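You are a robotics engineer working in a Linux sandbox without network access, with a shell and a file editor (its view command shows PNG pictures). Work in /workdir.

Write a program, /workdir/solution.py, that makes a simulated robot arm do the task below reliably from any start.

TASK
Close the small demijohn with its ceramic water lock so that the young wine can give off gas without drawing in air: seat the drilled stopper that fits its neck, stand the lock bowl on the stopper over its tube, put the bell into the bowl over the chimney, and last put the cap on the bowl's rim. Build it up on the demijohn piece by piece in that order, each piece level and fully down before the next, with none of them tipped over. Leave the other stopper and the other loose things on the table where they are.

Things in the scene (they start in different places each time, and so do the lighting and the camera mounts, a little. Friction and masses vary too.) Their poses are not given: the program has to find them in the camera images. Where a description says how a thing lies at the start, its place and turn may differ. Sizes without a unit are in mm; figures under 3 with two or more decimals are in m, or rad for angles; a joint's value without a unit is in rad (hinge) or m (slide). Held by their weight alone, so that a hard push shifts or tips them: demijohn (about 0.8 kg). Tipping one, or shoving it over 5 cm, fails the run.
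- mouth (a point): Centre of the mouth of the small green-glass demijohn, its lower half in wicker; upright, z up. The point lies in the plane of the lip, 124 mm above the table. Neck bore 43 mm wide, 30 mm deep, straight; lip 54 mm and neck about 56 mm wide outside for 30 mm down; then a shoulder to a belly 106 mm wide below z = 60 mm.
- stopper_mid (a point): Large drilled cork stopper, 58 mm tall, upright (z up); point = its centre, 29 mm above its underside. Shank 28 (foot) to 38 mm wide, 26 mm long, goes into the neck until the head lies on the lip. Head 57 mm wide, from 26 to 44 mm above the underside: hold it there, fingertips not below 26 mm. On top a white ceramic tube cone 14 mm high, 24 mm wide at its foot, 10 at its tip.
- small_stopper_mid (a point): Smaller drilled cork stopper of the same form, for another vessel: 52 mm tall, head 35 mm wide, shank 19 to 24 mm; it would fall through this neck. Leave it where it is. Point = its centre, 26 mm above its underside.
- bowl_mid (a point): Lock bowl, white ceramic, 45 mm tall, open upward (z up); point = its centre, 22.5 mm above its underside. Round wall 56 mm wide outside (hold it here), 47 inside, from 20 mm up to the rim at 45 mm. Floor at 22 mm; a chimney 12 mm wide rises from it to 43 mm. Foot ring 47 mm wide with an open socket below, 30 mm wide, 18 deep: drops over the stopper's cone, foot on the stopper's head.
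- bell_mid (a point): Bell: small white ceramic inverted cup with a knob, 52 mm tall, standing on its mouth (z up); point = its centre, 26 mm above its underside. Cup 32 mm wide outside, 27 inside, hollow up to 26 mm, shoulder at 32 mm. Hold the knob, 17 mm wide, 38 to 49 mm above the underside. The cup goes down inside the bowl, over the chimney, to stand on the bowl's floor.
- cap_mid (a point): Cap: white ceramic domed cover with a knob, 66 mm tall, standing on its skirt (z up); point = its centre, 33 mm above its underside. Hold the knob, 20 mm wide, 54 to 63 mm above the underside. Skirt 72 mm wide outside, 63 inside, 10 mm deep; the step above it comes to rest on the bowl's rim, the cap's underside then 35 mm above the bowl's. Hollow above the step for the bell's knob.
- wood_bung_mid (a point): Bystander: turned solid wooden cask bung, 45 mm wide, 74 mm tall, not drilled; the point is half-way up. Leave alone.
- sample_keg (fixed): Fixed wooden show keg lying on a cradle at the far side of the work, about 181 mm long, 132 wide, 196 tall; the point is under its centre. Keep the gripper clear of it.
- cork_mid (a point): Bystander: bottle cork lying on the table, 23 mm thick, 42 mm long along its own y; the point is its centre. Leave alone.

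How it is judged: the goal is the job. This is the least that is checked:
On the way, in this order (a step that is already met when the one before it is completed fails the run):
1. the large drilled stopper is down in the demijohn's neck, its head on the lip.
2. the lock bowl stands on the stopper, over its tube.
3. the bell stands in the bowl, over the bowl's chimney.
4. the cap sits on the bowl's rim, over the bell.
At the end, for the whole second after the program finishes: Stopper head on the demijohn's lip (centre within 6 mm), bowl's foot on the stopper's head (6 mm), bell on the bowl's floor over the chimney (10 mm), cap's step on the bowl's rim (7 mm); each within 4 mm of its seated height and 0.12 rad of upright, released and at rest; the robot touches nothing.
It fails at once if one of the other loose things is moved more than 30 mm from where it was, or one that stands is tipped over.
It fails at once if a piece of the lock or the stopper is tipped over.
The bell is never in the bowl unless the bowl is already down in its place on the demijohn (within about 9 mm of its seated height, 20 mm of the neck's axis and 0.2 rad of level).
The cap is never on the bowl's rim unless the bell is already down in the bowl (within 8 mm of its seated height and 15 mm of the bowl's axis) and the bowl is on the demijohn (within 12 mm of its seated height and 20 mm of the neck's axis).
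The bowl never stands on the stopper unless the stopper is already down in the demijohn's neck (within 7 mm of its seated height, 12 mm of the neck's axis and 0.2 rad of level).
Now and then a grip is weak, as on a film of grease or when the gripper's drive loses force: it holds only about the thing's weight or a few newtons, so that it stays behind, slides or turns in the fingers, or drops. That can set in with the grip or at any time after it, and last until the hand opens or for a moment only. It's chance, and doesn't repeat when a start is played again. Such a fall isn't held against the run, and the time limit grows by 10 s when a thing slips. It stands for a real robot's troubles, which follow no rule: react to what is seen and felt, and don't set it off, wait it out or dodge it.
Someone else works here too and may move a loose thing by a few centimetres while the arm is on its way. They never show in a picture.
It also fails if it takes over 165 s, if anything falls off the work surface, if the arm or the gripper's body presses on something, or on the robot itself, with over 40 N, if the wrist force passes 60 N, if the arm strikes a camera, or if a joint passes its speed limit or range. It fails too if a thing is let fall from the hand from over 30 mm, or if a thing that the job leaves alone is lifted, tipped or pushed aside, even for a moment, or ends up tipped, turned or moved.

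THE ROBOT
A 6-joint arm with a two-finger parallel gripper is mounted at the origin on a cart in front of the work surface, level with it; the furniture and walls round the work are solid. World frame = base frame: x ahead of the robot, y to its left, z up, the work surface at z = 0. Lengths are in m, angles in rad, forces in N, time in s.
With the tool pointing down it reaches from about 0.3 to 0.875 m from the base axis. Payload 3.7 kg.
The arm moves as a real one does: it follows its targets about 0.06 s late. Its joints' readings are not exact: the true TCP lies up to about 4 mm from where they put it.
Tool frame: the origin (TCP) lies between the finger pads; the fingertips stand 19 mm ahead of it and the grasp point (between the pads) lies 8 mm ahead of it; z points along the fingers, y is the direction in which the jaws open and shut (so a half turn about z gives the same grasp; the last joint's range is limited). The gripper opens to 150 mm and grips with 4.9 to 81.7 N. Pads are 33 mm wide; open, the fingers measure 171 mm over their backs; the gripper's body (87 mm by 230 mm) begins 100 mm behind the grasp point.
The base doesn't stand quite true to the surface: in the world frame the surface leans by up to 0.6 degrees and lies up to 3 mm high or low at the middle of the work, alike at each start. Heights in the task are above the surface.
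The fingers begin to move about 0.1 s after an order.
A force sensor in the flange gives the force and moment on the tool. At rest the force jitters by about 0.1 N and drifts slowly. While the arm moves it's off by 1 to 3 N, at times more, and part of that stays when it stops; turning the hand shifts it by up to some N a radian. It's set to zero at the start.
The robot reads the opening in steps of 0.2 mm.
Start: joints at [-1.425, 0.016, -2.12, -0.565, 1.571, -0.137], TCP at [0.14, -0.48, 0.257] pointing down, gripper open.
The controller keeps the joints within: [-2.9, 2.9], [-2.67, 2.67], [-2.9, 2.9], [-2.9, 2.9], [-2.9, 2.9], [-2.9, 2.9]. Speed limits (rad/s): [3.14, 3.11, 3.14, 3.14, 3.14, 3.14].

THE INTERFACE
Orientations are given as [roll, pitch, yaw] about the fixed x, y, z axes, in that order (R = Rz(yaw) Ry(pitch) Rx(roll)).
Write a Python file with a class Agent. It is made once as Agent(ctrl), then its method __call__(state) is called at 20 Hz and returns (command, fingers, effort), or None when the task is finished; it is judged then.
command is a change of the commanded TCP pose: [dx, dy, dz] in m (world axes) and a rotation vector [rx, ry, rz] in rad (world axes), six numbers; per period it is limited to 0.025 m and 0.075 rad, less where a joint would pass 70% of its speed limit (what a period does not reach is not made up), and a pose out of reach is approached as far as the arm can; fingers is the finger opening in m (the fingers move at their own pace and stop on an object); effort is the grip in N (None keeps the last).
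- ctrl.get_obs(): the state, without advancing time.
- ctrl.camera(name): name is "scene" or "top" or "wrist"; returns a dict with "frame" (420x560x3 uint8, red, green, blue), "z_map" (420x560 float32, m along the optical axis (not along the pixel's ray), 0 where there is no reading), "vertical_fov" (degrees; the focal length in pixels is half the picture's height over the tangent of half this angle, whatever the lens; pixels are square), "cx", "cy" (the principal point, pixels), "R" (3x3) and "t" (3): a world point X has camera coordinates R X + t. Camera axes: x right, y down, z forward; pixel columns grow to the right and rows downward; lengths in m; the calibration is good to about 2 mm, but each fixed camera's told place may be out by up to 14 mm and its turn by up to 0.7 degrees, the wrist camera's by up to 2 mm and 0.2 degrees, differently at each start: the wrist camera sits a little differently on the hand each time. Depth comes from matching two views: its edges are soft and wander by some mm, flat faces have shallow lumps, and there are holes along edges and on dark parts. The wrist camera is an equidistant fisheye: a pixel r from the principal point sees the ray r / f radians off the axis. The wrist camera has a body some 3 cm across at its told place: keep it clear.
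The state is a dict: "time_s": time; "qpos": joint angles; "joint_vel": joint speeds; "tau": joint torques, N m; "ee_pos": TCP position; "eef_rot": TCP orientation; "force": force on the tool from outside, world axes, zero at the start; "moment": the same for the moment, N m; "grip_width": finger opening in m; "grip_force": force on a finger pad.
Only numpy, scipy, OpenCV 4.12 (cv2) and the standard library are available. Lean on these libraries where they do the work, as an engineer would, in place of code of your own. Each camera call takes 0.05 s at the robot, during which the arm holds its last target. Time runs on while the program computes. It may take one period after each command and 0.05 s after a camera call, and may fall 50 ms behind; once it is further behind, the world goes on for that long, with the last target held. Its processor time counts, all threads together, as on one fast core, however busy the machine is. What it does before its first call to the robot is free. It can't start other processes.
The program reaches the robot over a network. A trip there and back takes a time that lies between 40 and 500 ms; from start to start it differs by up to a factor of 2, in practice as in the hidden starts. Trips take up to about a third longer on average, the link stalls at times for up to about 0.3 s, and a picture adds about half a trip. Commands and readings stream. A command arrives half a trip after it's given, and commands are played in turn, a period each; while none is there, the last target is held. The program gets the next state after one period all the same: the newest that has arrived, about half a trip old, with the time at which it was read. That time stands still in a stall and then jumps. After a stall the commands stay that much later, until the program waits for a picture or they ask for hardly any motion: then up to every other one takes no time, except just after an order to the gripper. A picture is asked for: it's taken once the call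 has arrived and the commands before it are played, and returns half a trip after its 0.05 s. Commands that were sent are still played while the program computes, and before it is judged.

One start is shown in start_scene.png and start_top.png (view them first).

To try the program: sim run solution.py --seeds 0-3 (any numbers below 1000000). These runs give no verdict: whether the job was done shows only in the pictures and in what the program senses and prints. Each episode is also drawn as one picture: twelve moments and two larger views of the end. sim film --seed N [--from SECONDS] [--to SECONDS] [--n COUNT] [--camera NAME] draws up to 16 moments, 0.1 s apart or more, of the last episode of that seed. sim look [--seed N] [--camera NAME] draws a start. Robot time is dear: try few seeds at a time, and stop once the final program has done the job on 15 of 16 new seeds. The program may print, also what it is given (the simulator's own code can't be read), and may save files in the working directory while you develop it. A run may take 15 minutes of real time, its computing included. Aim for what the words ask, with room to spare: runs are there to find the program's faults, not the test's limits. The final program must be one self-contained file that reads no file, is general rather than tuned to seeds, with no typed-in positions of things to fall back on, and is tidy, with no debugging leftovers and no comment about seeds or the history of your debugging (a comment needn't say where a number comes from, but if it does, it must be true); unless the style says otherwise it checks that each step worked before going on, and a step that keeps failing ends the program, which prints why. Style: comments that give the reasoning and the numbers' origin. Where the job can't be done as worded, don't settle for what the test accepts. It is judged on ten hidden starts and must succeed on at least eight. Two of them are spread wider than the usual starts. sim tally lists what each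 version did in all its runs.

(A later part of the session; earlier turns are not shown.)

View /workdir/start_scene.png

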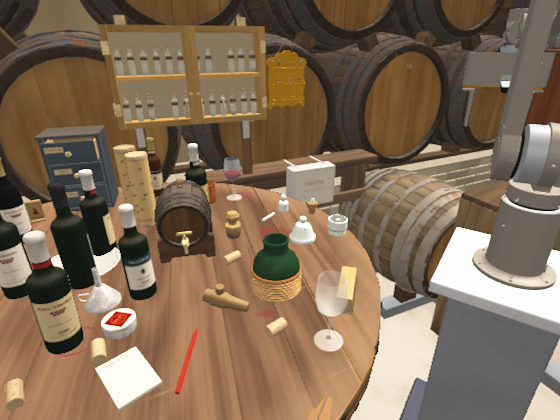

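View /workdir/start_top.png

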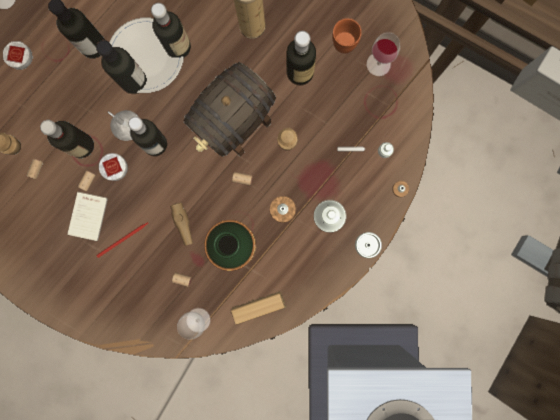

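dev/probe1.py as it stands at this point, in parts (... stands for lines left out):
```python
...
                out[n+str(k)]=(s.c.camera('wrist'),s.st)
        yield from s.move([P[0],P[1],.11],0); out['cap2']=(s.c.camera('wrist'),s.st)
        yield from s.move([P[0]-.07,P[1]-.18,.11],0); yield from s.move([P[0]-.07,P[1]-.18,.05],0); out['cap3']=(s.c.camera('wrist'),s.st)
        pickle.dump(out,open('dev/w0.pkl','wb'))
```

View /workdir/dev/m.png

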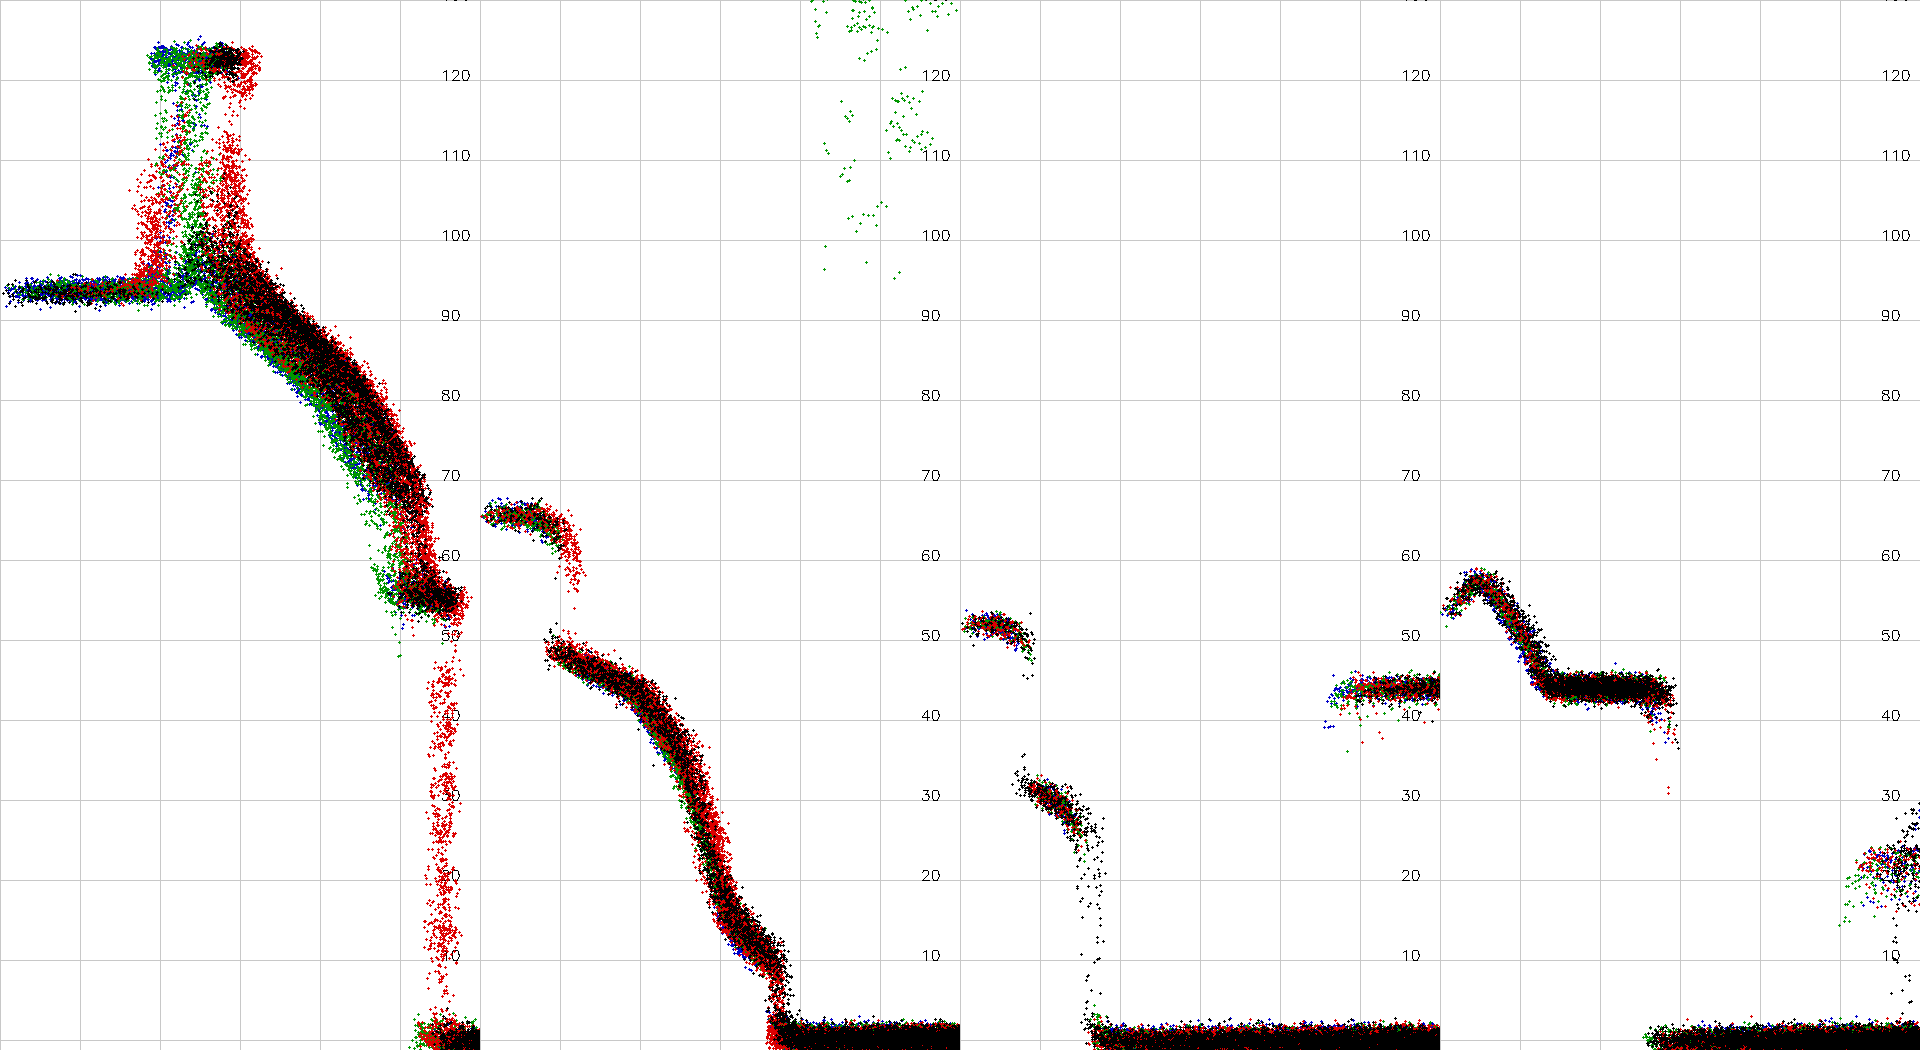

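```bash
cd /workdir; cat > solution.py <<'E'
"""Close a demijohn with its water lock: stopper, bowl, bell and cap, in that order.

Every piece is a solid of revolution, so one outline per piece serves both to find it
(template match in a height map) and to measure it (fit to depth and colour edges).
The top camera only says roughly where things are.  The fits are tight (2.5 to 3.5 mm
of play), so all measuring is done by the wrist camera, which sees the held piece and
its seat in one picture: the errors of the camera's mount and of the joints cancel.

Lengths are in m unless marked.  Poses are in the table frame: the base frame, levelled
to the table as the wrist camera sees it.  A piece's position is its underside's centre.
"""
from collections import namedtuple

import cv2
import numpy as np
from scipy import ndimage
from scipy.optimize import least_squares
from scipy.spatial.transform import Rotation

PERIOD = 0.05
UP = np.array([0.0, 0.0, 1.0])
REACH = (0.30, 0.875)

# The hand, from the robot's description.
TIP = 0.019            # fingertips ahead of the TCP
PAD_HALF = 0.0165      # pads are 33 mm wide
FINGER = 0.0105        # a finger's thickness: (171 - 150) / 2 mm
BODY = 0.092           # the body starts 100 mm behind the grasp point, itself 8 mm ahead
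BODY_HALF = (0.0435, 0.115)

# Many times a piece's weight, yet a piece that meets something slides in the fingers
# well before the wrist's 60 N limit.
GRIP = 16.0
SURVEY_Z = 0.35        # clears the bottles; the wrist camera sees all the work from here
MARGIN = 0.02          # air kept under the hand and its load when travelling
TRIES = 6              # per piece


class Setback(Exception):
    """A step did not work; it can be tried again."""


class Slipped(Setback):
    """The fingers are no longer on the piece's grip."""


class GiveUp(Exception):
    """The job cannot go on."""


# ------------------------------------------------------------------------------ shapes

class Shape:
    """A solid of revolution, described in mm.

    outline: (radius, height) corners from the top of the axis round to the underside.
    white:   it is white ceramic inside this radius.
    seat:    its underside's height above the table in the finished lock.
    width:   its width where it is held.
    tips:    the fingertips' height above its underside when it is held.
    opening: the fingers' opening on the way down to it.
    play:    how far off its support's axis it may stand and count as seated.
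    """

    STEP, PAD = 0.00025, 0.03      # the distance table's cell and border

    def __init__(self, name, outline, white, seat, width=0, tips=0, opening=0, play=0):
        self.name = name
        self.outline = np.array(outline) / 1000
        self.white, self.seat, self.width, self.tips, self.opening, self.play = (
            np.array([white, seat, width, tips, opening, play]) / 1000)
        self.radius, self.height = self.outline.max(axis=0)
        solid = np.zeros((int((self.height + 2 * self.PAD) / self.STEP),
                          int((self.radius + self.PAD) / self.STEP)), np.uint8)
        corners = (np.vstack([self.outline, [0, 0]]) + [0, self.PAD]) / self.STEP
        cv2.fillPoly(solid, [np.int32(corners.round())], 1)
        self._distance = self.STEP * (ndimage.distance_transform_edt(1 - solid)
                                      - ndimage.distance_transform_edt(solid))
        levels = np.arange(len(solid))[:, None] * self.STEP - self.PAD
        self._top = (solid * levels).max(axis=0)

    def distance(self, r, z):
        """Signed distance from the surface."""
        where = [(z + self.PAD) / self.STEP, r / self.STEP]
        return ndimage.map_coordinates(self._distance, where, order=1, mode="nearest")

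    def top(self, r):
        """Height as seen from straight above."""
        return np.interp(r / self.STEP, np.arange(len(self._top)), self._top)


# Sizes are the task's; what it leaves out (the demijohn's shoulder and wicker, the cap's
# dome, the knobs' chamfers) was read off wrist camera pictures.  Seats: the stopper's
# 26 mm shank hangs under the 124 mm lip (98), the bowl stands on its head (98 + 44), the
# bell on the bowl's floor (142 + 22), the cap 35 above the bowl's underside.
# The fingertips go as deep as each grip allows, less some 4 mm for height errors.
DEMIJOHN = Shape("demijohn", [(0, 94), (21.5, 94), (21.5, 124), (27, 124), (27, 98), (29, 94),
                              (42, 82), (50, 68), (52, 57), (55, 55), (55, 0)], white=0, seat=0)
STOPPER = Shape("stopper", [(0, 58), (5, 58), (12, 44), (28.5, 44), (28.5, 26), (19, 26), (14, 0)],
                white=12, seat=98, width=57, tips=30, opening=80, play=4.5)
BOWL = Shape("bowl", [(0, 43), (6, 43), (6, 22), (23.5, 22), (23.5, 45), (28, 45), (28, 20),
                      (23.5, 16), (23.5, 0)],
             white=28, seat=142, width=56, tips=20, opening=80, play=5)
BELL = Shape("bell", [(0, 52), (6, 52), (8.5, 49), (8.5, 38), (6, 36), (6, 32), (12, 30),
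                      (16, 26), (16, 0)],
             white=16, seat=164, width=17, tips=36, opening=50, play=8)
CAP = Shape("cap", [(0, 66), (7, 66), (10, 63), (10, 54), (7, 52), (7, 49), (20, 44), (26, 33),
                    (30, 17), (36, 10), (36, 0)],
            white=36, seat=177, width=20, tips=52.5, opening=56, play=5.5)
STACK = (DEMIJOHN, STOPPER, BOWL, BELL, CAP)

Pose = namedtuple("Pose", "pos axis")


def unit(vector):
    return vector / np.linalg.norm(vector)


def turn(source, target):
    """The shortest rotation that takes one direction to another."""
    return Rotation.align_vectors([target], [source])[0]


def tilt(pose):
    return np.arccos(np.clip(pose.axis[2], -1, 1))


def apart(a, b):
    """Distance in the table's plane."""
    return np.hypot(a[..., 0] - b[0], a[..., 1] - b[1])


def cylindrical(points, pose):
    """Radius and height of points about a piece's axis."""
    offset = points - pose.pos
    z = offset @ pose.axis
    return np.sqrt(np.maximum((offset * offset).sum(axis=-1) - z * z, 0)), z


def revolve(corners, count):
    """Rings of points through (radius, height) corners, about the z axis."""
    angle = np.linspace(0, 2 * np.pi, count, endpoint=False)
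    r, z = corners[:, :1], corners[:, 1:]
    return np.stack([r * np.cos(angle), r * np.sin(angle), z + 0 * angle], axis=-1).reshape(-1, 3)


def placed(points, pose):
    """Points of an upright piece at the origin, moved to a pose."""
    lean = Rotation.from_quat([-pose.axis[1], pose.axis[0], 0, 1 + pose.axis[2]])
    return pose.pos + lean.apply(points)


def table_plane(points):
    """(a, b, c) of the table, z = a x + b y + c: the commonest level near z = 0."""
    points = points[np.abs(points[:, 2]) < 0.04][::11]
    design = np.c_[points[:, :2], np.ones(len(points))]
    plane = np.array([0, 0, np.median(points[:, 2])])
    for band in (0.012, 0.006, 0.004, 0.003):
        near = np.abs(design @ plane - points[:, 2]) < band
        plane = np.linalg.lstsq(design[near], points[near, 2], rcond=None)[0]
    return plane


# ---------------------------------------------------------------------------- pictures

class View:
    """One picture as points.  `rot` and `eye` are the camera's axes and place."""

    def __init__(self, shot, rot, eye, fisheye):
        self.rot, self.eye = rot, eye
        self.colour = np.float32(shot["frame"])
        depth = np.float32(shot["z_map"])
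        rows, cols = depth.shape
        self.focal = rows / 2 / np.tan(np.radians(shot["vertical_fov"]) / 2)
        self.centre = np.array([shot["cx"], shot["cy"]])
        x, y = np.meshgrid(np.float32((np.arange(cols) - shot["cx"]) / self.focal),
                           np.float32((np.arange(rows) - shot["cy"]) / self.focal))
        spread = depth
        if fisheye:
            angle = cv2.magnitude(x, y) + 1e-6
            spread = depth * np.tan(angle) / angle
        self.points = cv2.transform(cv2.merge([x * spread, y * spread, depth]), np.c_[rot, eye])
        # Soft depth edges leave points in mid-air; they show as slopes of over 70 degrees.
        smooth = cv2.medianBlur(depth, 3)
        slope = cv2.magnitude(cv2.Sobel(smooth, -1, 1, 0), cv2.Sobel(smooth, -1, 0, 1)) / 8
        self.read = depth > 0
        self.sound = self.read & (slope * self.focal < 3 * depth)
        self.hand = np.zeros_like(self.read)
        # The ceramic's saturation is under 0.2, that of wood and cork about 0.45.
        saturation = cv2.cvtColor(self.colour, cv2.COLOR_RGB2HSV)[..., 1]
        self.white = np.clip((0.36 - saturation) / 0.14, 0, 1)


class WristView(View):
    """A wrist picture with the hand masked out; it measures pieces."""

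    def __init__(self, shot, rot, eye, tool_pos, tool_rot, opening):
        super().__init__(shot, rot, eye, fisheye=True)
        self.tool_pos, self.tool_rot = tool_pos, tool_rot
        # The gripper's body fills the picture from its edge, under 0.11 m away, downward.
        close = cv2.medianBlur(np.uint8(self.read & (shot["z_map"] < 0.11)), 5)
        hand = np.maximum.accumulate(close, axis=0)
        for side in (-1, 1):
            finger = [(x, side * (opening / 2 + y), z) for x in (-PAD_HALF, PAD_HALF)
                      for y in (0, FINGER + 0.002) for z in (TIP, -BODY / 2, -BODY)]
            corners = self.project(tool_pos + tool_rot.apply(finger))
            cv2.fillConvexPoly(hand, cv2.convexHull(np.int32(corners.round())), 1)
        self.hand = cv2.dilate(hand, np.ones((7, 7), np.uint8)) > 0
        self.hand[[0, -1], :] = self.hand[:, [0, -1]] = True    # where `pixels` clips to
        self.sound &= ~self.hand

    def project(self, points):
        ray = (points - self.eye) @ self.rot
        off = np.hypot(ray[:, 0], ray[:, 1]) + 1e-12
        return self.centre + ray[:, :2] * (self.focal * np.arctan2(off, ray[:, 2]) / off)[:, None]

    def pixels(self, uv):
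        rows, cols = self.read.shape
        return (np.int32(np.clip(uv[..., 1], 0, rows - 1).round()),
                np.int32(np.clip(uv[..., 0], 0, cols - 1).round()))

    def measure(self, shape, guesses, hidden=0.0):
        """The piece's pose near one of the guesses, or None if it is not there.

        `hidden` is the radius that another piece may cover.
        """
        best, best_match = None, 0.7
        for guess in guesses:
            pose = self._fit(shape, guess, hidden)
            match = 0 if pose is None else self._match(shape, pose, hidden)
            if match > best_match:
                best, best_match = pose, match
            if match > 0.9:
                break
        return best

    def _fit(self, shape, pose, hidden):
        """Pull in on depth alone, then sharpen with the colour edges, which do not wander."""
        for band, noise, with_edges in ((0.014, 0.004, False), (0.006, 0.0015, False),
                                        (0.004, 0.001, True), (0.003, 0.001, True)):
            points = self._points_near(shape, pose, band, hidden)
            if len(points) < 40:
                return None
            # The wicker's rim makes a double edge, and the demijohn is big enough for depth.
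            edges = self._edges(shape, pose) if with_edges and shape is not DEMIJOHN else None
            pose = self._refine(shape, pose, points, noise, edges)
        return pose

    def _points_near(self, shape, pose, band, hidden):
        r, h = shape.radius + band, shape.height + band
        row, col = self.pixels(self.project(placed(revolve(np.array([[r, 0], [r, h]]), 12), pose)))
        window = np.s_[row.min():row.max(), col.min():col.max()]
        points = self.points[window][self.sound[window]]
        r, z = cylindrical(points, pose)
        # The lowest 8 mm are left out: what the piece stands on would pull the fit down.
        points = points[(np.abs(shape.distance(r, z)) < band) & (z > 0.008) & (r >= hidden)]
        return points[::1 + len(points) // 900]

    def _edges(self, shape, pose):
        """Silhouette points of the model, their image normals and the edges found there."""
        mesh = revolve(shape.outline[1:], 72)
        uv = self.project(placed(mesh, pose))
        normal = revolve(np.array([[1.0, 0.0]]), 60)[:, :2]
        outermost = np.argmax(uv @ normal.T, axis=0)
        along = np.arange(-3.5, 3.6, 0.25)      # pixels: short of the bowl's inner edge
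        lines = uv[outermost, None] + along[:, None] * normal[:, None]
        colour = cv2.remap(self.colour, np.float32(lines), None, cv2.INTER_LINEAR)
        change = np.linalg.norm(colour[:, 4:] - colour[:, :-4], axis=-1)
        peak = change.argmax(axis=1)
        weight = change ** 2 * (np.abs(np.arange(change.shape[1]) - peak[:, None]) <= 5) + 1e-9
        shift = weight @ along[2:-2] / weight.sum(axis=1)
        good = ((change.max(axis=1) > 18) & (np.abs(shift) < 2.5)
                & ~self.hand[self.pixels(uv[outermost] + normal)])
        if good.sum() < 12:
            return None
        return mesh[outermost][good], normal[good], (uv[outermost] + shift[:, None] * normal)[good]

    def _refine(self, shape, pose, points, noise, edges):
        """Robust least squares over position, lean and the edges' common swell (pixels)."""
        def pose_of(x):
            return Pose(x[:3], unit(np.array([x[3], x[4], 1])))

        def softened(error):
            return error / (1 + error * error / 4) ** 0.4

        def errors(x):
            trial = pose_of(x)
            # Depth errors come in lumps, so all the points count as some 60 readings.
            depth = softened(shape.distance(*cylindrical(points, trial)) / noise)
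            parts = [depth * np.sqrt(60 / len(points)), x[3:5] / lean_spread, [x[5] / 0.7]]
            if edges is not None:
                mesh, normal, found = edges
                miss = ((self.project(placed(mesh, trial)) - found) * normal).sum(axis=1)
                parts.append(softened((miss + x[5]) / 0.4))
            return np.concatenate(parts)

        lean_spread = 0.003 if shape is DEMIJOHN else 0.25      # it stands flat; a piece may not
        start = np.r_[pose.pos, pose.axis[:2] / pose.axis[2], 0]
        return pose_of(least_squares(errors, start, x_scale=[1e-3] * 3 + [0.03, 0.03, 1],
                                     ftol=1e-3, max_nfev=10).x)

    def _match(self, shape, pose, hidden):
        """The share of the pixels where the piece should show that have its form and colour."""
        r = np.arange(max(hidden, 0.003), shape.radius - 0.0015, 0.001)
        pixel = self.pixels(self.project(placed(revolve(np.c_[r, shape.top(r)], 36), pose)))
        seen = self.sound[pixel]
        if seen.mean() < 0.12:
            return 0.0
        r, z = cylindrical(self.points[pixel][seen], pose)
        right = np.abs(shape.distance(r, z)) < 0.003
        if shape is not DEMIJOHN:
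            right &= (self.white[pixel][seen] > 0.5) == (r < shape.white + 0.001)
        return np.average(right, weights=r)


# ------------------------------------------------------------------------- height maps

CELL = 0.0025                      # about one pixel of the top camera
CORNER = np.array([0.0, -1.05])    # the maps span the arm's reach and the hand's size
GRID = CORNER + CELL * np.moveaxis(np.indices((420, 840)), 0, -1)


class HeightMap:
    """The highest point of each cell in one picture, and its whiteness."""

    def __init__(self, points, white):
        cell = np.int32(((points[:, :2] - CORNER) / CELL).round())
        keep = ((cell >= 0) & (cell < GRID.shape[:2])).all(axis=1)
        keep &= (points[:, 2] > -0.02) & (points[:, 2] < 0.4)     # neither floor nor arm
        order = np.flatnonzero(keep)[np.argsort(points[keep, 2])]
        self.known, self.height, self.white = np.zeros((3, *GRID.shape[:2]), np.float32)
        index = tuple(cell[order].T)
        self.known[index], self.height[index], self.white[index] = 1, points[order, 2], white[order]

    def candidates(self, shape, near=None, hidden=0.0):
        """The likeliest places of a piece upright on the table, best first."""
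        half = int((shape.radius + 0.008) / CELL)       # with a ring of bare table
        r = CELL * np.hypot(*np.mgrid[-half:half + 1, -half:half + 1])
        mask = np.float32((r <= half * CELL) & (r >= hidden))
        col, row, cols, rows = cv2.boundingRect(np.uint8(self.known))
        if not rows:
            return []
        window = np.s_[row:row + rows, col:col + cols]
        known, grid = self.known[window], GRID[window]

        def total(image, kernel):
            return cv2.filter2D(image, -1, np.float32(kernel), borderType=cv2.BORDER_CONSTANT)

        def misfit(image, model):
            model = cv2.GaussianBlur(np.float32(model), (0, 0), 0.8)
            return (total(image * image, mask) - 2 * total(image, mask * model)
                    + total(known, mask * model * model))

        # A cell of the wrong colour costs as much as one that is 25 mm too high.
        cost = misfit(self.height[window], shape.top(r))
        if shape.white:
            cost += 0.025 ** 2 * misfit(self.white[window], r < shape.white)
        count = total(known, mask)
        cost /= np.maximum(count, 1)
        reach = apart(grid, (0, 0))
        cost[(count < 0.35 * mask.sum()) | (reach < REACH[0] - 0.03) | (reach > REACH[1])] = np.inf
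        if near is not None:
            cost[apart(grid, near) > 0.12] = np.inf
        found = []
        while len(found) < 3 and np.isfinite(cost.min()):
            spot = grid[np.unravel_index(cost.argmin(), cost.shape)]
            found.append(Pose(np.r_[spot, 0], UP))
            cost[apart(grid, spot) < 0.03] = np.inf
        return found


class Obstacles:
    """What stands on the table: the top camera's map, renewed from wrist pictures."""

    def __init__(self, top_map, shift, demijohn):
        self.height = ndimage.shift(cv2.medianBlur(top_map.height, 3), shift / CELL, order=0)
        # The wrist camera may miss the top of a tall thing, so what is taller than the
        # loose things (the bung: 74 mm) stays for good.  The demijohn has its own entry.
        self.tall = self.height * ((self.height > 0.09) & (apart(GRID, demijohn) > 0.065))
        self.stack = np.empty((0, 3))

    def renew(self, fresh):
        self.height = np.where(fresh.known > 0, np.maximum(fresh.height, self.tall), self.height)

    def set_stack(self, pos, height):
        self.stack = revolve(np.array([[0.03, height], [0.055, 0.07]]), 24) + [pos[0], pos[1], 0]

    def columns(self):
        raised = self.height > 0.006
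        return np.vstack([np.c_[GRID[raised], self.height[raised]], self.stack])

    def travel_height(self, path, hang):
        """TCP height that clears a path at any yaw, with `hang` of load under the TCP."""
        columns = self.columns()
        gap = np.min([apart(columns, spot) for spot in path], axis=0)
        under_fingers = columns[gap < 0.07, 2].max(initial=0)
        under_body = columns[gap < np.hypot(*BODY_HALF) + MARGIN, 2].max(initial=0)
        return min(max(under_fingers + hang + MARGIN, under_body - BODY + 2 * MARGIN), SURVEY_Z)

    def best_yaw(self, stations, opening, spare, preferred):
        """The yaw that leaves the hand most room, turning as little as that allows.

        stations: (position, stand-back along the tool's x) of the TCP; the first is at
        the target, within radius `spare` of which nothing counts as an obstacle.
        """
        target = stations[0][0]
        columns = self.columns()
        gap = apart(columns, target)
        columns = columns[(gap > spare) & (gap < 0.22) & (columns[:, 2] > target[2] - TIP - 0.015)]
        # Centre x, half sizes, underside above the TCP, room wanted: fingers, body, camera.
        parts = ((0, PAD_HALF, opening / 2 + FINGER, -TIP, 0.015),
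                 (0, *BODY_HALF, BODY, 0.035), (0.07, 0.025, 0.025, 0.165, 0.035))
        # The last joint is near zero with the tool's x pointing away from the base.
        yaws = np.arctan2(target[1], target[0]) + np.linspace(-2.0, 2.0, 41)
        cos, sin = np.cos(yaws)[:, None], np.sin(yaws)[:, None]
        room = np.ones(len(yaws))
        for pos, back in stations:
            for centre, half_x, half_y, underside, wanted in parts:
                x, y, z = (columns[columns[:, 2] > pos[2] + underside - wanted] - pos).T
                out_x = np.maximum(np.abs(cos * x + sin * y + back - centre) - half_x, 0)
                out_y = np.maximum(np.abs(cos * y - sin * x) - half_y, 0)
                square = out_x ** 2 + out_y ** 2 + np.maximum(underside - z, 0) ** 2
                room = np.minimum(room, np.sqrt(square.min(axis=1, initial=1)) / wanted)
        if room.max() <= 0:
            raise Setback("there is no room for the hand")
        return yaws[np.argmax(room * (1 - 0.05 * np.abs(yaws - preferred)))]


# ------------------------------------------------------------------------------ motion

def arc(start, end, shares):
    """Points on the way that swings round the base, which keeps within the arm's reach."""
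    polar = [(np.hypot(p[0], p[1]), np.arctan2(p[1], p[0]), p[2]) for p in (start, end)]
    r, angle, z = (polar[0] + np.outer(shares, np.subtract(polar[1], polar[0]))).T
    return np.c_[r * np.cos(angle), r * np.sin(angle), z]


def pointing_down(yaw, lean):
    return Rotation.from_rotvec(lean) * Rotation.from_euler("xyz", [np.pi, 0, yaw])


class Arm:
    """Motions as generators of commands.  The target is `pos`, `yaw` and `lean`."""

    def __init__(self, ctrl, state):
        self.ctrl, self.state = ctrl, state
        self.level, self.origin = Rotation.identity(), np.zeros(3)      # the table frame
        self.sent_pos = np.array(state["ee_pos"], float)
        self.sent_rot = Rotation.from_euler("xyz", state["eef_rot"])
        self.pos, self.yaw, self.lean = self.sent_pos, state["eef_rot"][2], np.zeros(3)
        self.trim = np.zeros(3)         # makes up for the arm's stopping short of its target
        self.opening = STOPPER.opening
        self.grasp_width = None         # set while a piece is held
        # The arm is at rest, so the wrist camera's told pose gives its told mount.
        shot = ctrl.camera("wrist")
        axes = Rotation.from_matrix(shot["R"]).inv()
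        self.mount_rot = self.sent_rot.inv() * axes
        self.mount_pos = self.sent_rot.inv().apply(-axes.apply(shot["t"]) - self.sent_pos)
        self.mount_error = np.zeros(3)

    def to_table(self, point):
        return self.level.inv().apply(point - self.origin)

    def actual(self):
        return self.to_table(self.state["ee_pos"])

    def look(self):
        shot = self.ctrl.camera("wrist")
        axes = Rotation.from_matrix(shot["R"]).inv()
        eye, axes = self.to_table(-axes.apply(shot["t"])), self.level.inv() * axes
        tool_rot = axes * self.mount_rot.inv()
        return WristView(shot, axes.as_matrix(), eye + tool_rot.apply(self.mount_error),
                         eye - tool_rot.apply(self.mount_pos), tool_rot, self.state["grip_width"])

    def calibrate(self):
        """From one picture, level the frame to the table and place the camera by the pads."""
        view = self.look()
        x, y, z = view.tool_rot.inv().apply(view.points[view.read & view.hand] - view.tool_pos).T
        out = np.abs(y) - self.state["grip_width"] / 2
        face = (np.abs(z + 0.012) < 0.018) & (np.abs(x) < 0.01) & (np.abs(out) < 0.004)
        side = (np.abs(z + 0.05) < 0.025) & (np.abs(x - PAD_HALF) < 0.004) & (np.abs(out - 0.007) < 0.003)
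        if min((face & (y > 0)).sum(), (face & (y < 0)).sum(), side.sum()) > 30:
            middle = (np.median(y[face & (y > 0)]) + np.median(y[face & (y < 0)])) / 2
            self.mount_error = np.array([PAD_HALF - np.median(x[side]), -middle, 0])
        a, b, c = table_plane(view.points[view.sound])
        self.level, self.origin = turn(UP, [-a, -b, 1]), c * UP
        self.pos, self.lean = self.to_table(self.pos), -self.level.as_rotvec()

    def step(self):
        """One period towards the target."""
        pos = self.origin + self.level.apply(self.pos + self.trim)
        rot = self.level * pointing_down(self.yaw, self.lean)
        command = np.r_[pos - self.sent_pos, (rot * self.sent_rot.inv()).as_rotvec()]
        self.sent_pos, self.sent_rot = pos, rot
        yield command, self.opening, GRIP
        if self.grasp_width is not None and self.state["grip_width"] < self.grasp_width - 0.004:
            self.grasp_width = None
            raise Slipped("it slipped out of the fingers")

    def wait(self, seconds):
        """Hold still until the readings are this much newer; a stalled link prolongs it."""
        until = self.state["time_s"] + seconds
        while self.state["time_s"] < until - 1e-3:
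            yield from self.step()

    def settle(self):
        """Wait for the commands in flight to be played, then trim out what error is left."""
        until = self.state["time_s"] + 1.2      # the longest trip and stall, with some over
        while np.linalg.norm(self.pos - self.actual()) > 0.002 and self.state["time_s"] < until:
            yield from self.step()
        if np.linalg.norm(self.pos - self.actual()) > 0.02:
            raise Setback("the arm did not reach its target")
        yield from self.wait(0.1)
        for _ in range(4):
            self.trim = self.trim + 0.2 * (self.pos - self.actual())
            yield from self.step()

    def move(self, pos, yaw=None, lean=None, speed=0.25):
        """A smooth move; `speed` is its mean, the peak is half as much again."""
        start, turned = self.pos, np.r_[self.yaw, self.lean]
        swing = np.r_[self.yaw if yaw is None else yaw, self.lean if lean is None else lean] - turned
        length, angle = np.linalg.norm(pos - start), np.linalg.norm(swing)
        # The roots keep the acceleration to 1.2 m/s^2 and 4 rad/s^2; 0.85 rad/s on
        # average stays under the limit of 0.075 rad a period.
        seconds = max(length / speed, np.sqrt(5 * length), angle / 0.85, np.sqrt(1.5 * angle))
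        time = np.linspace(0, 1, int(seconds / PERIOD) + 2)[1:]
        shares = time * time * (3 - 2 * time)
        for share, point in zip(shares, arc(start, pos, shares)):
            now = turned + share * swing
            self.pos, self.yaw, self.lean = point, now[0], now[1:]
            yield from self.step()

    def travel(self, pos, yaw, lean, height):
        """Up to a clear height, across while turning, and straight down."""
        height = max(height, pos[2])
        if self.pos[2] < height - 0.002:
            yield from self.move(np.r_[self.pos[:2], height])
        yield from self.move(np.r_[pos[:2], height], yaw, lean)
        if pos[2] < height:
            yield from self.move(pos)
        yield from self.settle()

    def feel(self, pos, speed, limit, rest):
        """Go straight to `pos` unless pushed up by `limit` N over `rest`; tells if it was."""
        start = self.pos
        way = unit(pos - start)
        count = int(np.linalg.norm(pos - start) / speed / PERIOD) + 1
        for index in range(1, count + 25):
            self.pos = start + (pos - start) * min(index / count, 1)
            yield from self.step()
            lag = self.pos - self.actual()
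            if self.state["force"][2] - rest > limit:
                self.pos = self.pos - way * (lag @ way)     # back to where it was felt
                return True
            self.trim = self.trim + 0.06 * (lag - way * (lag @ way))
            if index > count + 2 and lag @ way < 0.0012:
                break
        return False

    def resting_force(self):
        """The sensor drifts as the arm moves, so each approach takes its own zero."""
        return self.state["force"][2]

    def fingers(self, opening):
        """Order the fingers and wait until they are there or have stopped on something."""
        self.opening, self.grasp_width = opening, None
        until = self.state["time_s"] + 2.5
        first = self.state["grip_width"]
        while self.state["time_s"] < until and abs(self.state["grip_width"] - opening) > 0.002:
            before = self.state["grip_width"]
            yield from self.wait(0.15)
            if abs(before - first) > 0.002 and abs(self.state["grip_width"] - before) < 0.0003:
                break


# ----------------------------------------------------------------------------- the job

def about(pose, across):
    """A pose, then what it may have become by sliding down or turning about `across`."""
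    yield pose
    for drop in (0.008, -0.01):
        yield Pose(pose.pos - drop * pose.axis, pose.axis)
    for angle in (0.35, -0.35):
        axis = Rotation.from_rotvec(angle * across).apply(pose.axis)
        yield Pose(pose.pos + 0.04 * (pose.axis - axis), axis)      # grips are some 40 mm up


def is_seated(shape, pose, seat):
    """Tighter than the task's 4 mm and 0.12 rad, to leave room for the measuring error."""
    return (pose is not None and apart(pose.pos, seat) < shape.play
            and abs(pose.pos[2] - seat[2]) < 0.003 and tilt(pose) < 0.09)


class Agent:
    def __init__(self, ctrl):
        cv2.setNumThreads(1)
        self.ctrl = ctrl
        self.arm = self.obstacles = None
        self.where = {}         # each piece's last known pose
        self.hold = None        # the held piece's pose in the tool frame
        self.job = self.run()

    def __call__(self, state):
        if self.arm is None:
            self.arm = Arm(self.ctrl, state)
        self.arm.state = state
        return next(self.job, None)

    def say(self, text):
        print(f"{self.arm.state['time_s']:5.1f} s: {text}")

    def run(self):
        try:
            yield from self.survey()
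            for support, shape in zip(STACK, STACK[1:]):
                yield from self.add(shape, support)
            yield from self.arm.move(self.arm.pos + 0.03 * UP)
            self.say("the lock is complete")
        except (GiveUp, Setback) as reason:
            self.say(f"giving up: {reason}")

    def add(self, shape, support):
        """Get one piece seated, starting afresh from wherever a failed try leaves it."""
        for _ in range(TRIES):
            self.obstacles.set_stack(self.where[DEMIJOHN].pos, support.seat + support.height)
            try:
                yield from self.pick(shape)
                yield from self.place(shape, support)
            except Setback as reason:
                self.say(f"{shape.name}: {reason}")
                yield from self.recover(shape)
            if self.inspect(shape, support):
                self.say(f"{shape.name} seated")
                return
        raise GiveUp(f"the {shape.name} is not seated after {TRIES} tries")

    # -- finding things

    def top_map(self):
        shot = self.ctrl.camera("top")
        rot = np.transpose(shot["R"])
        view = View(shot, rot, -rot @ shot["t"], fisheye=False)
        points = view.points[view.read]
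        a, b, c = table_plane(points)
        points[:, 2] -= a * points[:, 0] + b * points[:, 1] + c
        return HeightMap(points, view.white[view.read])

    def scan(self):
        """A wrist picture with its height map, which renews the obstacles if the hand is empty."""
        view = self.arm.look()
        heights = HeightMap(view.points[view.sound], view.white[view.sound])
        if self.obstacles and self.arm.grasp_width is None:
            self.obstacles.renew(heights)
        return view, heights

    def overlook(self, spot):
        """Put the wrist camera high above a spot."""
        yaw = np.arctan2(spot[1], spot[0])
        reach = np.clip(np.hypot(spot[0], spot[1]) - 0.05, 0.38, 0.7)
        pos = np.array([reach * np.cos(yaw), reach * np.sin(yaw), SURVEY_Z])
        yield from self.arm.travel(pos, yaw, np.zeros(3), SURVEY_Z)

    def survey(self):
        """Find everything from the top camera, then again from the wrist.

        The difference between the two is the top camera's error, up to some 30 mm,
        which is taken out of its map of the obstacles.
        """
        top = self.top_map()
        rough = {shape: top.candidates(shape) for shape in STACK}
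        if not all(rough.values()):
            raise GiveUp("the top camera shows nothing within reach")
        spots = np.array([found[0].pos for found in rough.values()])
        self.middle = (spots.min(axis=0) + spots.max(axis=0)) / 2
        yield from self.overlook(self.middle)
        self.arm.calibrate()
        view, heights = self.scan()
        seen = {shape: view.measure(shape, heights.candidates(shape)) for shape in STACK}
        shifts = [pose.pos - spot for pose, spot in zip(seen.values(), spots)
                  if pose and apart(pose.pos, spot) < 0.045]
        if not shifts:
            raise GiveUp("the wrist camera finds none of the things that the top camera shows")
        self.top_shift = np.median(shifts, axis=0) * [1, 1, 0]
        for shape, spot in zip(STACK, spots):
            self.where[shape] = seen[shape] or Pose(spot + self.top_shift, UP)
        self.obstacles = Obstacles(top, self.top_shift[:2], spots[0] + self.top_shift)

    def search(self, shape):
        """Look for a piece that is not where it was: round there, then over all the work."""
        for spot in (self.where[shape].pos, self.middle, None):
            if spot is None:
                spot = self.top_map().candidates(shape)[0].pos + self.top_shift
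            yield from self.overlook(spot)
            view, heights = self.scan()
            pose = view.measure(shape, heights.candidates(shape))
            if pose:
                return pose
        raise Setback("it is nowhere to be seen standing upright")

    def inspect(self, shape, support):
        """With the hand clear above the stack: is the piece on its seat?"""
        seat = self.seat(shape, support)
        if apart(self.arm.pos, seat) > 0.1:
            return False
        view = self.arm.look()
        ideal = Pose(seat, UP)
        pose = view.measure(shape, [*about(ideal, np.eye(3)[0]), *about(ideal, np.eye(3)[1])])
        if pose:
            self.where[shape] = pose
        return is_seated(shape, pose, seat)

    def seat(self, shape, support):
        """Where the piece's underside belongs.  The cap rests on the bowl, not on the bell."""
        bearer = BOWL if support is BELL else support
        return self.where[bearer].pos + (shape.seat - bearer.seat) * UP

    def measure_stack(self, view, heights, support):
        """Measure the demijohn, which may have been moved, and the top of what is on it."""
        hidden = 0 if support is DEMIJOHN else 0.036
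        last = self.where[DEMIJOHN]
        base = view.measure(DEMIJOHN, [last], hidden) or view.measure(
            DEMIJOHN, heights.candidates(DEMIJOHN, last.pos, hidden), hidden)
        if base is None:
            raise Setback("the demijohn is not to be seen")
        self.where[DEMIJOHN] = base
        self.obstacles.set_stack(base.pos, support.seat + support.height)
        if support is not DEMIJOHN:
            bearer, hidden = (BOWL, 0.022) if support is BELL else (support, 0)
            pose = view.measure(bearer, [Pose(base.pos + bearer.seat * UP, UP)], hidden)
            if pose is None:
                raise Setback(f"the {bearer.name} is not to be seen on the demijohn")
            # It was found level, and its top edge (44 or 45 mm up) is what is seen best.
            self.where[bearer] = Pose(pose.pos + 0.045 * (pose.axis - UP), UP)

    def held_pose(self, tool_pos, tool_rot):
        return Pose(tool_pos + tool_rot.apply(self.hold.pos), tool_rot.apply(self.hold.axis))

    def measure_hold(self, view, shape):
        """Measure how the piece sits in the fingers; returns its pose in the table frame."""
        expected = self.held_pose(view.tool_pos, view.tool_rot)
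        pose = view.measure(shape, about(expected, view.tool_rot.apply([0, 1, 0])))
        if pose is None:
            raise Setback("it is not to be seen in the fingers")
        back = view.tool_rot.inv()
        self.hold = Pose(back.apply(pose.pos - view.tool_pos), back.apply(pose.axis))
        return pose

    # -- handling things

    def travel(self, pos, yaw, lean, hang):
        path = arc(self.arm.pos, pos, np.linspace(0, 1, 25))
        yield from self.arm.travel(pos, yaw, lean, self.obstacles.travel_height(path, hang))

    def approach(self, shape):
        """Bring the open fingers to just above the piece; returns its pose as seen from there."""
        arm = self.arm
        arm.opening = shape.opening
        for _ in range(5):
            # The first look is from 50 mm above it, clear of it even if it was moved.
            for air in (0.05, 0.01):
                pose = self.where[shape]
                grasp, axis = self.grasp_point(shape, pose)
                yaw = self.obstacles.best_yaw([(grasp, 0)], shape.opening, shape.radius + 0.006, arm.yaw)
                above = grasp + (shape.height - shape.tips + air) * axis
                if apart(above, arm.pos) < 0.015 and abs(yaw - arm.yaw) < 0.15:
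                    yield from arm.travel(above, yaw, turn(UP, axis).as_rotvec(), above[2])
                else:
                    yield from self.travel(above, yaw, turn(UP, axis).as_rotvec(), TIP + MARGIN)
                view, heights = self.scan()
                seen = view.measure(shape, [pose]) or view.measure(shape, heights.candidates(shape))
                self.where[shape] = seen or (yield from self.search(shape))
                if seen is None or apart(seen.pos, pose.pos) > 0.008:
                    break
            else:
                return seen
        raise Setback("it does not stay where it was seen")

    @staticmethod
    def grasp_point(shape, pose):
        """The TCP's place and the way out.  A lean under 0.12 rad is taken as noise."""
        axis = pose.axis if tilt(pose) > 0.12 else UP
        middle = shape.height / 2
        return pose.pos + middle * pose.axis + (shape.tips + TIP - middle) * axis, axis

    def pick(self, shape):
        arm = self.arm
        pose = yield from self.approach(shape)
        grasp, axis = self.grasp_point(shape, pose)
        yield from arm.move(grasp + ((arm.pos - grasp) @ axis) * axis)
        if (yield from arm.feel(grasp, 0.04, 5.0, arm.resting_force())):
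            if (arm.pos - grasp) @ axis > 0.004:
                raise Setback("the fingers met something on the way down")
            yield from arm.move(arm.pos + 0.0015 * axis)
        yield from arm.fingers(0.0)
        if abs(arm.state["grip_width"] - shape.width) > 0.004:
            raise Setback(f"the fingers closed to {1000 * arm.state['grip_width']:.0f} mm")
        arm.grasp_width = arm.state["grip_width"]
        self.hold = Pose((shape.tips + TIP) * UP, -UP)
        # See that it comes along, after a lift shorter than the shortest grip (9 mm).
        yield from arm.move(arm.pos + 0.008 * axis)
        yield from arm.settle()
        lifted = self.measure_hold(arm.look(), shape)
        if lifted.pos[2] - pose.pos[2] < 0.004 or -self.hold.axis[2] < np.cos(0.15):
            raise Setback("it slid or turned in the fingers")

    def hand_over(self, shape, spot, yaw):
        """TCP position and lean that stand the held piece upright at a spot."""
        rot = pointing_down(yaw, np.zeros(3))
        pose = self.held_pose(np.zeros(3), rot)
        lean = turn(pose.axis, UP) if tilt(pose) > 0.06 else Rotation.identity()
        middle = shape.height / 2
        return spot + middle * UP - lean.apply(pose.pos + middle * pose.axis), lean.as_rotvec()

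    def place(self, shape, support):
        arm = self.arm
        clear = support.seat + support.height + MARGIN
        # Standing back by the camera's offset puts the camera straight over the stack,
        # with the held piece out of its way.
        back = arm.mount_pos[0]
        for _ in range(4):
            base = self.where[DEMIJOHN].pos
            hang = self.hold.pos[2]
            stations = [(base + (shape.seat + hang) * UP, 0), (base + (clear + hang) * UP, back)]
            yaw = self.obstacles.best_yaw(stations, shape.opening, 0.04, arm.yaw)
            pos, lean = self.hand_over(shape, base + clear * UP, yaw)
            yield from self.travel(pos - back * np.array([np.cos(yaw), np.sin(yaw), 0]), yaw, lean, hang)
            view, heights = self.scan()
            self.measure_hold(view, shape)
            self.measure_stack(view, heights, support)
            if apart(self.where[DEMIJOHN].pos, base) < 0.012:
                break
        seat = self.seat(shape, support)
        yield from self.line_up(shape, seat + (clear - shape.seat - 0.008) * UP)
        for _ in range(3):
            yield from self.lower(shape, seat)
            if is_seated(shape, self.measure_hold(arm.look(), shape), seat):
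                yield from self.let_go(shape)
                return
            self.say(f"{shape.name}: it did not go home; lining it up again")
            yield from arm.move(arm.pos + (clear - shape.seat - 0.008) * UP, speed=0.08)
            yield from self.line_up(shape, seat + (clear - shape.seat - 0.008) * UP)
        raise Setback("it does not go down onto its seat")

    def line_up(self, shape, spot):
        """Hold the piece upright at a spot, following any shift it makes in the fingers."""
        arm = self.arm
        pos, lean = self.hand_over(shape, spot, arm.yaw)
        for _ in range(3):
            yield from arm.move(pos, lean=lean)
            yield from arm.settle()
            self.measure_hold(arm.look(), shape)
            pos, lean = self.hand_over(shape, spot, arm.yaw)
            if apart(pos, arm.pos) < 0.001 and np.linalg.norm(lean - arm.lean) < 0.04:
                break

    def lower(self, shape, spot):
        """Lower the held piece until it is felt to stand, creeping over the last 4 mm."""
        arm = self.arm
        down = np.r_[arm.pos[:2], self.hand_over(shape, spot, arm.yaw)[0][2]]
        rest = arm.resting_force()
        touched = False
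        if arm.pos[2] > down[2] + 0.005:
            touched = yield from arm.feel(down + 0.004 * UP, 0.035, 4.0, rest)
        if not touched and arm.pos[2] > down[2] - 0.002:
            yield from arm.feel(down - 0.003 * UP, 0.007, 2.0, rest)
        yield from arm.wait(0.2)

    def let_go(self, shape):
        """Open, and draw the fingers back along themselves until they are clear."""
        arm = self.arm
        yield from arm.fingers(shape.opening)
        out = Rotation.from_rotvec(arm.lean).apply(UP)
        yield from arm.move(arm.pos + (shape.height - shape.tips + MARGIN) * out)
        yield from arm.settle()

    def recover(self, shape):
        """Empty the hand safely: a piece that is still held goes back where it came from."""
        arm = self.arm
        try:
            if arm.grasp_width is not None:
                spot = self.where[shape].pos
                pos, lean = self.hand_over(shape, spot + 0.008 * UP, arm.yaw)
                if apart(pos, arm.pos) > 0.02:
                    yaw = self.obstacles.best_yaw([(pos, 0)], shape.opening, shape.radius + 0.006, arm.yaw)
                    pos, lean = self.hand_over(shape, spot + MARGIN * UP, yaw)
                    yield from self.travel(pos, yaw, lean, self.hold.pos[2])
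                elif np.linalg.norm(lean - arm.lean) > 0.1:
                    yield from arm.travel(pos, arm.yaw, lean, pos[2])
                yield from self.lower(shape, spot)
        except Slipped as reason:
            self.say(f"{shape.name}: {reason}")
        if arm.pos[2] < SURVEY_Z - 0.01:
            yield from self.let_go(shape)
E
cat > dev/t1.py <<'E'
import sys,time,pickle;sys.path.insert(0,'/workdir')
from solution import *
np.set_printoptions(precision=4,suppress=True,linewidth=200)
class C:
    def camera(s,n): return s.d[n]
c=C()
for i in range(4):
    c.d=pickle.load(open(f'dev/s{i}.pkl','rb'));a=Agent(c);t=time.time();m=a.top_map()
    print(i,[(s.name,m.candidates(s)[0].pos[:2]) for s in STACK],time.time()-t)
c.d=pickle.load(open(f'dev/s0.pkl','rb'));arm=Arm(c,c.d['st'])
w=pickle.load(open('dev/w0.pkl','rb'))
c.d={'wrist':w['survey'][0]};arm.state=w['survey'][1];arm.calibrate();print(arm.mount_error)
for s in STACK:
  for k in w:
    if k=='top':continue
    c.d={'wrist':w[k][0]};arm.state=w[k][1];t0=time.time();v=arm.look();t1=time.time();h=HeightMap(v.points[v.sound],v.white[v.sound]);cs=h.candidates(s);t2=time.time()
    p=v.measure(s,cs);t3=time.time()
    ms=[]
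    for g in cs:
        q=v._fit(s,g,0);ms.append(round(float(v._match(s,q,0)),2) if q else 0)
    print(s.name,k,(p.pos+p.axis*s.height/2-UP*s.height/2,p.axis[:2]) if p else None,ms,np.array([t1-t0,t2-t1,t3-t2]).round(2))
E
python3 dev/t1.py
```

```text
0 [('demijohn', array([0.6225, 0.26  ])), ('stopper', array([0.4975, 0.32  ])), ('bowl', array([0.45 , 0.225])), ('bell', array([0.51 , 0.395])), ('cap', array([0.575 , 0.0525]))] 0.3419158458709717
1 [('demijohn', array([0.3625, 0.24  ])), ('stopper', array([0.4975, 0.1825])), ('bowl', array([0.5575, 0.44  ])), ('bell', array([0.6525, 0.1125])), ('cap', array([0.41, 0.39]))] 0.30416297912597656
2 [('demijohn', array([0.51  , 0.1275])), ('stopper', array([0.6325, 0.0275])), ('bowl', array([0.465, 0.295])), ('bell', array([0.4075, 0.35  ])), ('cap', array([0.6425, 0.225 ]))] 0.3093428611755371
3 [('demijohn', array([0.615 , 0.2675])), ('stopper', array([0.605 , 0.0375])), ('bowl', array([0.335, 0.335])), ('bell', array([0.6825, 0.1675])), ('cap', array([0.4525, 0.355 ]))] 0.2978677749633789
[ 0.0013 -0.001   0.    ]
demijohn survey (array([ 0.6192,  0.2603, -0.0008]), array([0.0003, 0.0001])) [1.0, 1.0, 1.0] [0.   0.05 0.01]
demijohn dj0 (array([ 0.6193,  0.2598, -0.002 ]), array([ 0.    , -0.0002])) [1.0, 1.0, 1.0] [0.01 0.04 0.02]
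demijohn dj1 (array([ 0.6195,  0.26  , -0.0017]), array([-0.0005,  0.0003])) [0.99, 0.99, 0.99] [0.01 0.04 0.02]
demijohn st0 (array([ 0.619 ,  0.2591, -0.0021]), array([-0.0001, -0.0002])) [1.0, 1.0, 0.0] [0.01 0.03 0.01]
demijohn st1 (array([ 0.6189,  0.259 , -0.0024]), array([ 0.0002, -0.0001])) [0.99, 0.99, 0.99] [0.   0.03 0.02]
demijohn bell0 (array([ 0.6189,  0.259 , -0.0025]), array([-0.0005,  0.0003])) [0.99, 0.99, 0.99] [0.   0.03 0.02]
demijohn bell1 (array([ 0.6186,  0.2594, -0.0026]), array([-0.0002,  0.0005])) [1.0, 1.0, 1.0] [0.   0.03 0.02]
demijohn bowl0 None [0.0, 0, 0.06] [0.   0.03 0.05]
demijohn bowl1 (array([ 0.6188,  0.2591, -0.0021]), array([-0.0006,  0.0001])) [1.0, 1.0, 1.0] [0.   0.03 0.02]
demijohn cap0 (array([ 0.6194,  0.2589, -0.0011]), array([-0.0003, -0.0008])) [0.99, 0.99, 0.99] [0.   0.03 0.02]
demijohn cap1 (array([ 0.6198,  0.2592, -0.0009]), array([ 0.0004, -0.0012])) [0.99, 0.27, 0.99] [0.   0.03 0.02]
demijohn cap2 (array([ 0.6195,  0.2593, -0.0007]), array([ 0.0003, -0.0013])) [0.98, 0.98, 0.99] [0.01 0.02 0.02]
demijohn cap3 None [0.0, 0, 0.0] [0.   0.02 0.06]
stopper survey (array([ 0.4924,  0.3211, -0.0002]), array([ 0.0072, -0.0149])) [0.94, 0.18, 0.13] [0.   0.06 0.02]
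stopper dj0 (array([ 0.4934,  0.3194, -0.0014]), array([0.0166, 0.0275])) [0.97, 0.34, 0.08] [0.   0.05 0.02]
stopper dj1 (array([ 0.4943,  0.3194, -0.0014]), array([0.0193, 0.0055])) [0.95, 0.25, 0.14] [0.   0.05 0.02]
stopper st0 (array([ 0.4925,  0.3196, -0.0019]), array([0.0018, 0.0047])) [0.96, 0.05, 0.74] [0.   0.04 0.02]
stopper st1 (array([ 0.4926,  0.3197, -0.0018]), array([0.0138, 0.0047])) [0.96, 0.08, 0.16] [0.   0.04 0.02]
stopper bell0 (array([ 0.4922,  0.32  , -0.0021]), array([0.0062, 0.0118])) [0.97, 0.69, 0.12] [0.   0.04 0.02]
stopper bell1 (array([ 0.4928,  0.3203, -0.0019]), array([0.013 , 0.0112])) [0.93, 0.14, 0.31] [0.   0.04 0.02]
stopper bowl0 (array([ 0.4925,  0.3191, -0.0016]), array([ 0.0002, -0.0138])) [0.97, 0.02, 0.6] [0.   0.04 0.02]
stopper bowl1 (array([ 0.4927,  0.3195, -0.0016]), array([ 0.0073, -0.0129])) [0.96, 0.0, 0.03] [0.   0.04 0.02]
stopper cap0 (array([ 0.4939,  0.3179, -0.001 ]), array([-0.0044,  0.0093])) [0.97, 0.23, 0.01] [0.   0.03 0.02]
stopper cap1 (array([ 0.4945,  0.3179, -0.0007]), array([-0.0026,  0.0013])) [0.96, 0.17, 0.1] [0.   0.03 0.02]
stopper cap2 (array([ 0.494 ,  0.3179, -0.0013]), array([-0.0037,  0.0051])) [0.97, 0.1, 0.16] [0.   0.02 0.02]
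stopper cap3 None [0.17, 0, 0.0] [0.   0.03 0.05]
bowl survey (array([ 0.4429,  0.2259, -0.0002]), array([ 0.0941, -0.0101])) [0.95, 0.07, 0.22] [0.   0.06 0.02]
bowl dj0 (array([ 0.4465,  0.2254, -0.0022]), array([0.0065, 0.0031])) [1.0, 0.18, 0.57] [0.01 0.05 0.02]
bowl dj1 (array([ 0.4466,  0.225 , -0.0024]), array([0.0261, 0.0171])) [0.99, 0.4, 0.48] [0.   0.06 0.02]
bowl st0 (array([ 0.4449,  0.2256, -0.002 ]), array([-0.0027,  0.0055])) [0.99, 0.22, 0.35] [0.   0.04 0.02]
bowl st1 None [0.24, 0.37, 0] [0.   0.04 0.05]
bowl bell0 (array([ 0.4445,  0.226 , -0.0027]), array([0.0055, 0.0118])) [0.99, 0.43, 0.21] [0.   0.04 0.02]
bowl bell1 (array([ 0.4452,  0.2256, -0.0026]), array([-0.0037,  0.0331])) [0.97, 0.38, 0.24] [0.01 0.04 0.02]
bowl bowl0 (array([ 0.4447,  0.2249, -0.0015]), array([-0.0011, -0.0068])) [0.99, 0.03, 0.37] [0.   0.03 0.03]
bowl bowl1 (array([ 0.4458,  0.2246, -0.0015]), array([-0.0066,  0.0076])) [0.99, 0.29, 0.42] [0.   0.03 0.02]
bowl cap0 (array([ 0.4462,  0.2234, -0.0015]), array([ 0.021 , -0.0246])) [0.98, 0.49, 0.32] [0.   0.03 0.02]
bowl cap1 None [0.35, 0.27, 0.12] [0.   0.03 0.08]
bowl cap2 (array([ 0.5013,  0.4016, -0.0094]), array([-0.1567,  0.1968])) [0.4, 0.72, 0.09] [0.   0.02 0.08]
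bowl cap3 None [0.42, 0, 0.0] [0.   0.02 0.04]
bell survey (array([ 0.5058,  0.3929, -0.0004]), array([0.0002, 0.0141])) [0.97, 0.15, 0.46] [0.   0.06 0.02]
bell dj0 (array([ 0.5067,  0.393 , -0.0023]), array([0.0047, 0.0031])) [1.0, 0.31, 0.37] [0.   0.05 0.01]
bell dj1 None [0, 0.24, 0] [0.   0.05 0.03]
bell st0 (array([ 0.5051,  0.392 , -0.0017]), array([-0.0115, -0.1511])) [0.99, 0.12, 0] [0.   0.04 0.02]
bell st1 (array([ 0.5058,  0.3929, -0.0021]), array([0.0016, 0.0148])) [1.0, 0, 0.11] [0.   0.04 0.02]
bell bell0 (array([ 0.5049,  0.3932, -0.0023]), array([0.0046, 0.0477])) [1.0, 0, 0] [0.   0.04 0.02]
bell bell1 (array([ 0.5065,  0.3933, -0.0019]), array([0.1992, 0.0215])) [0.98, 0.2, 0.74] [0.   0.04 0.02]
bell bowl0 (array([ 0.505 ,  0.3918, -0.002 ]), array([0.0014, 0.0009])) [1.0, 0.14, 0.0] [0.   0.03 0.02]
bell bowl1 (array([ 0.5057,  0.3922, -0.0023]), array([0.0048, 0.0019])) [1.0, 0.32, 0] [0.   0.03 0.02]
bell cap0 (array([ 0.5067,  0.3907, -0.0007]), array([-0.0087,  0.0068])) [1.0, 0, 0.14] [0.   0.03 0.02]
bell cap1 (array([ 0.5068,  0.3908, -0.001 ]), array([0.0062, 0.0158])) [1.0, 0, 0.1] [0.   0.03 0.02]
bell cap2 (array([ 0.5074,  0.3911, -0.0008]), array([ 0.0707, -0.0679])) [0.99, 0, 0] [0.   0.02 0.02]
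bell cap3 None [0, 0, 0] [0.   0.03 0.01]
cap survey (array([ 0.5711,  0.0495, -0.0004]), array([ 0.0002, -0.0203])) [0.99, 0.16, 0.09] [0.   0.06 0.02]
cap dj0 (array([ 0.5716,  0.0499, -0.0012]), array([0.0009, 0.0192])) [0.96, 0.24, 0.1] [0.   0.05 0.03]
cap dj1 (array([ 0.5719,  0.0499, -0.0013]), array([0.005 , 0.0166])) [0.96, 0.58, 0.37] [0.   0.05 0.03]
cap st0 (array([ 0.5707,  0.0497, -0.0023]), array([-0.0041,  0.0151])) [0.98, 0.11, 0.39] [0.   0.04 0.02]
cap st1 (array([ 0.571 ,  0.0502, -0.0022]), array([0.0018, 0.0065])) [1.0, 0, 0.07] [0.   0.04 0.02]
cap bell0 (array([ 0.5702,  0.0516, -0.0022]), array([-0.0129,  0.0295])) [0.99, 0.06, 0.1] [0.   0.04 0.02]
cap bell1 (array([ 0.5707,  0.0508, -0.0023]), array([-0.0023, -0.0164])) [0.99, 0.63, 0.03] [0.   0.04 0.02]
cap bowl0 (array([ 0.5712,  0.0491, -0.0014]), array([-0.0141,  0.0238])) [0.97, 0.42, 0.01] [0.   0.04 0.03]
cap bowl1 (array([ 0.5711,  0.0492, -0.0012]), array([-0.0085,  0.0218])) [0.98, 0.14, 0.02] [0.   0.04 0.03]
cap cap0 (array([ 0.5714,  0.0489, -0.0012]), array([-0.0209, -0.0052])) [1.0, 0.04, 0.59] [0.   0.04 0.02]
cap cap1 (array([ 0.572 ,  0.0487, -0.0009]), array([-0.0072, -0.0099])) [0.99, 0, 0.16] [0.01 0.04 0.02]
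cap cap2 (array([ 0.5714,  0.0486, -0.0012]), array([-0.0199, -0.0042])) [1.0, 0, 0] [0.01 0.02 0.03]
cap cap3 (array([ 0.5725,  0.0475, -0.001 ]), array([ 0.0009, -0.0037])) [1.0, 0, 0.0] [0.   0.03 0.02]
```

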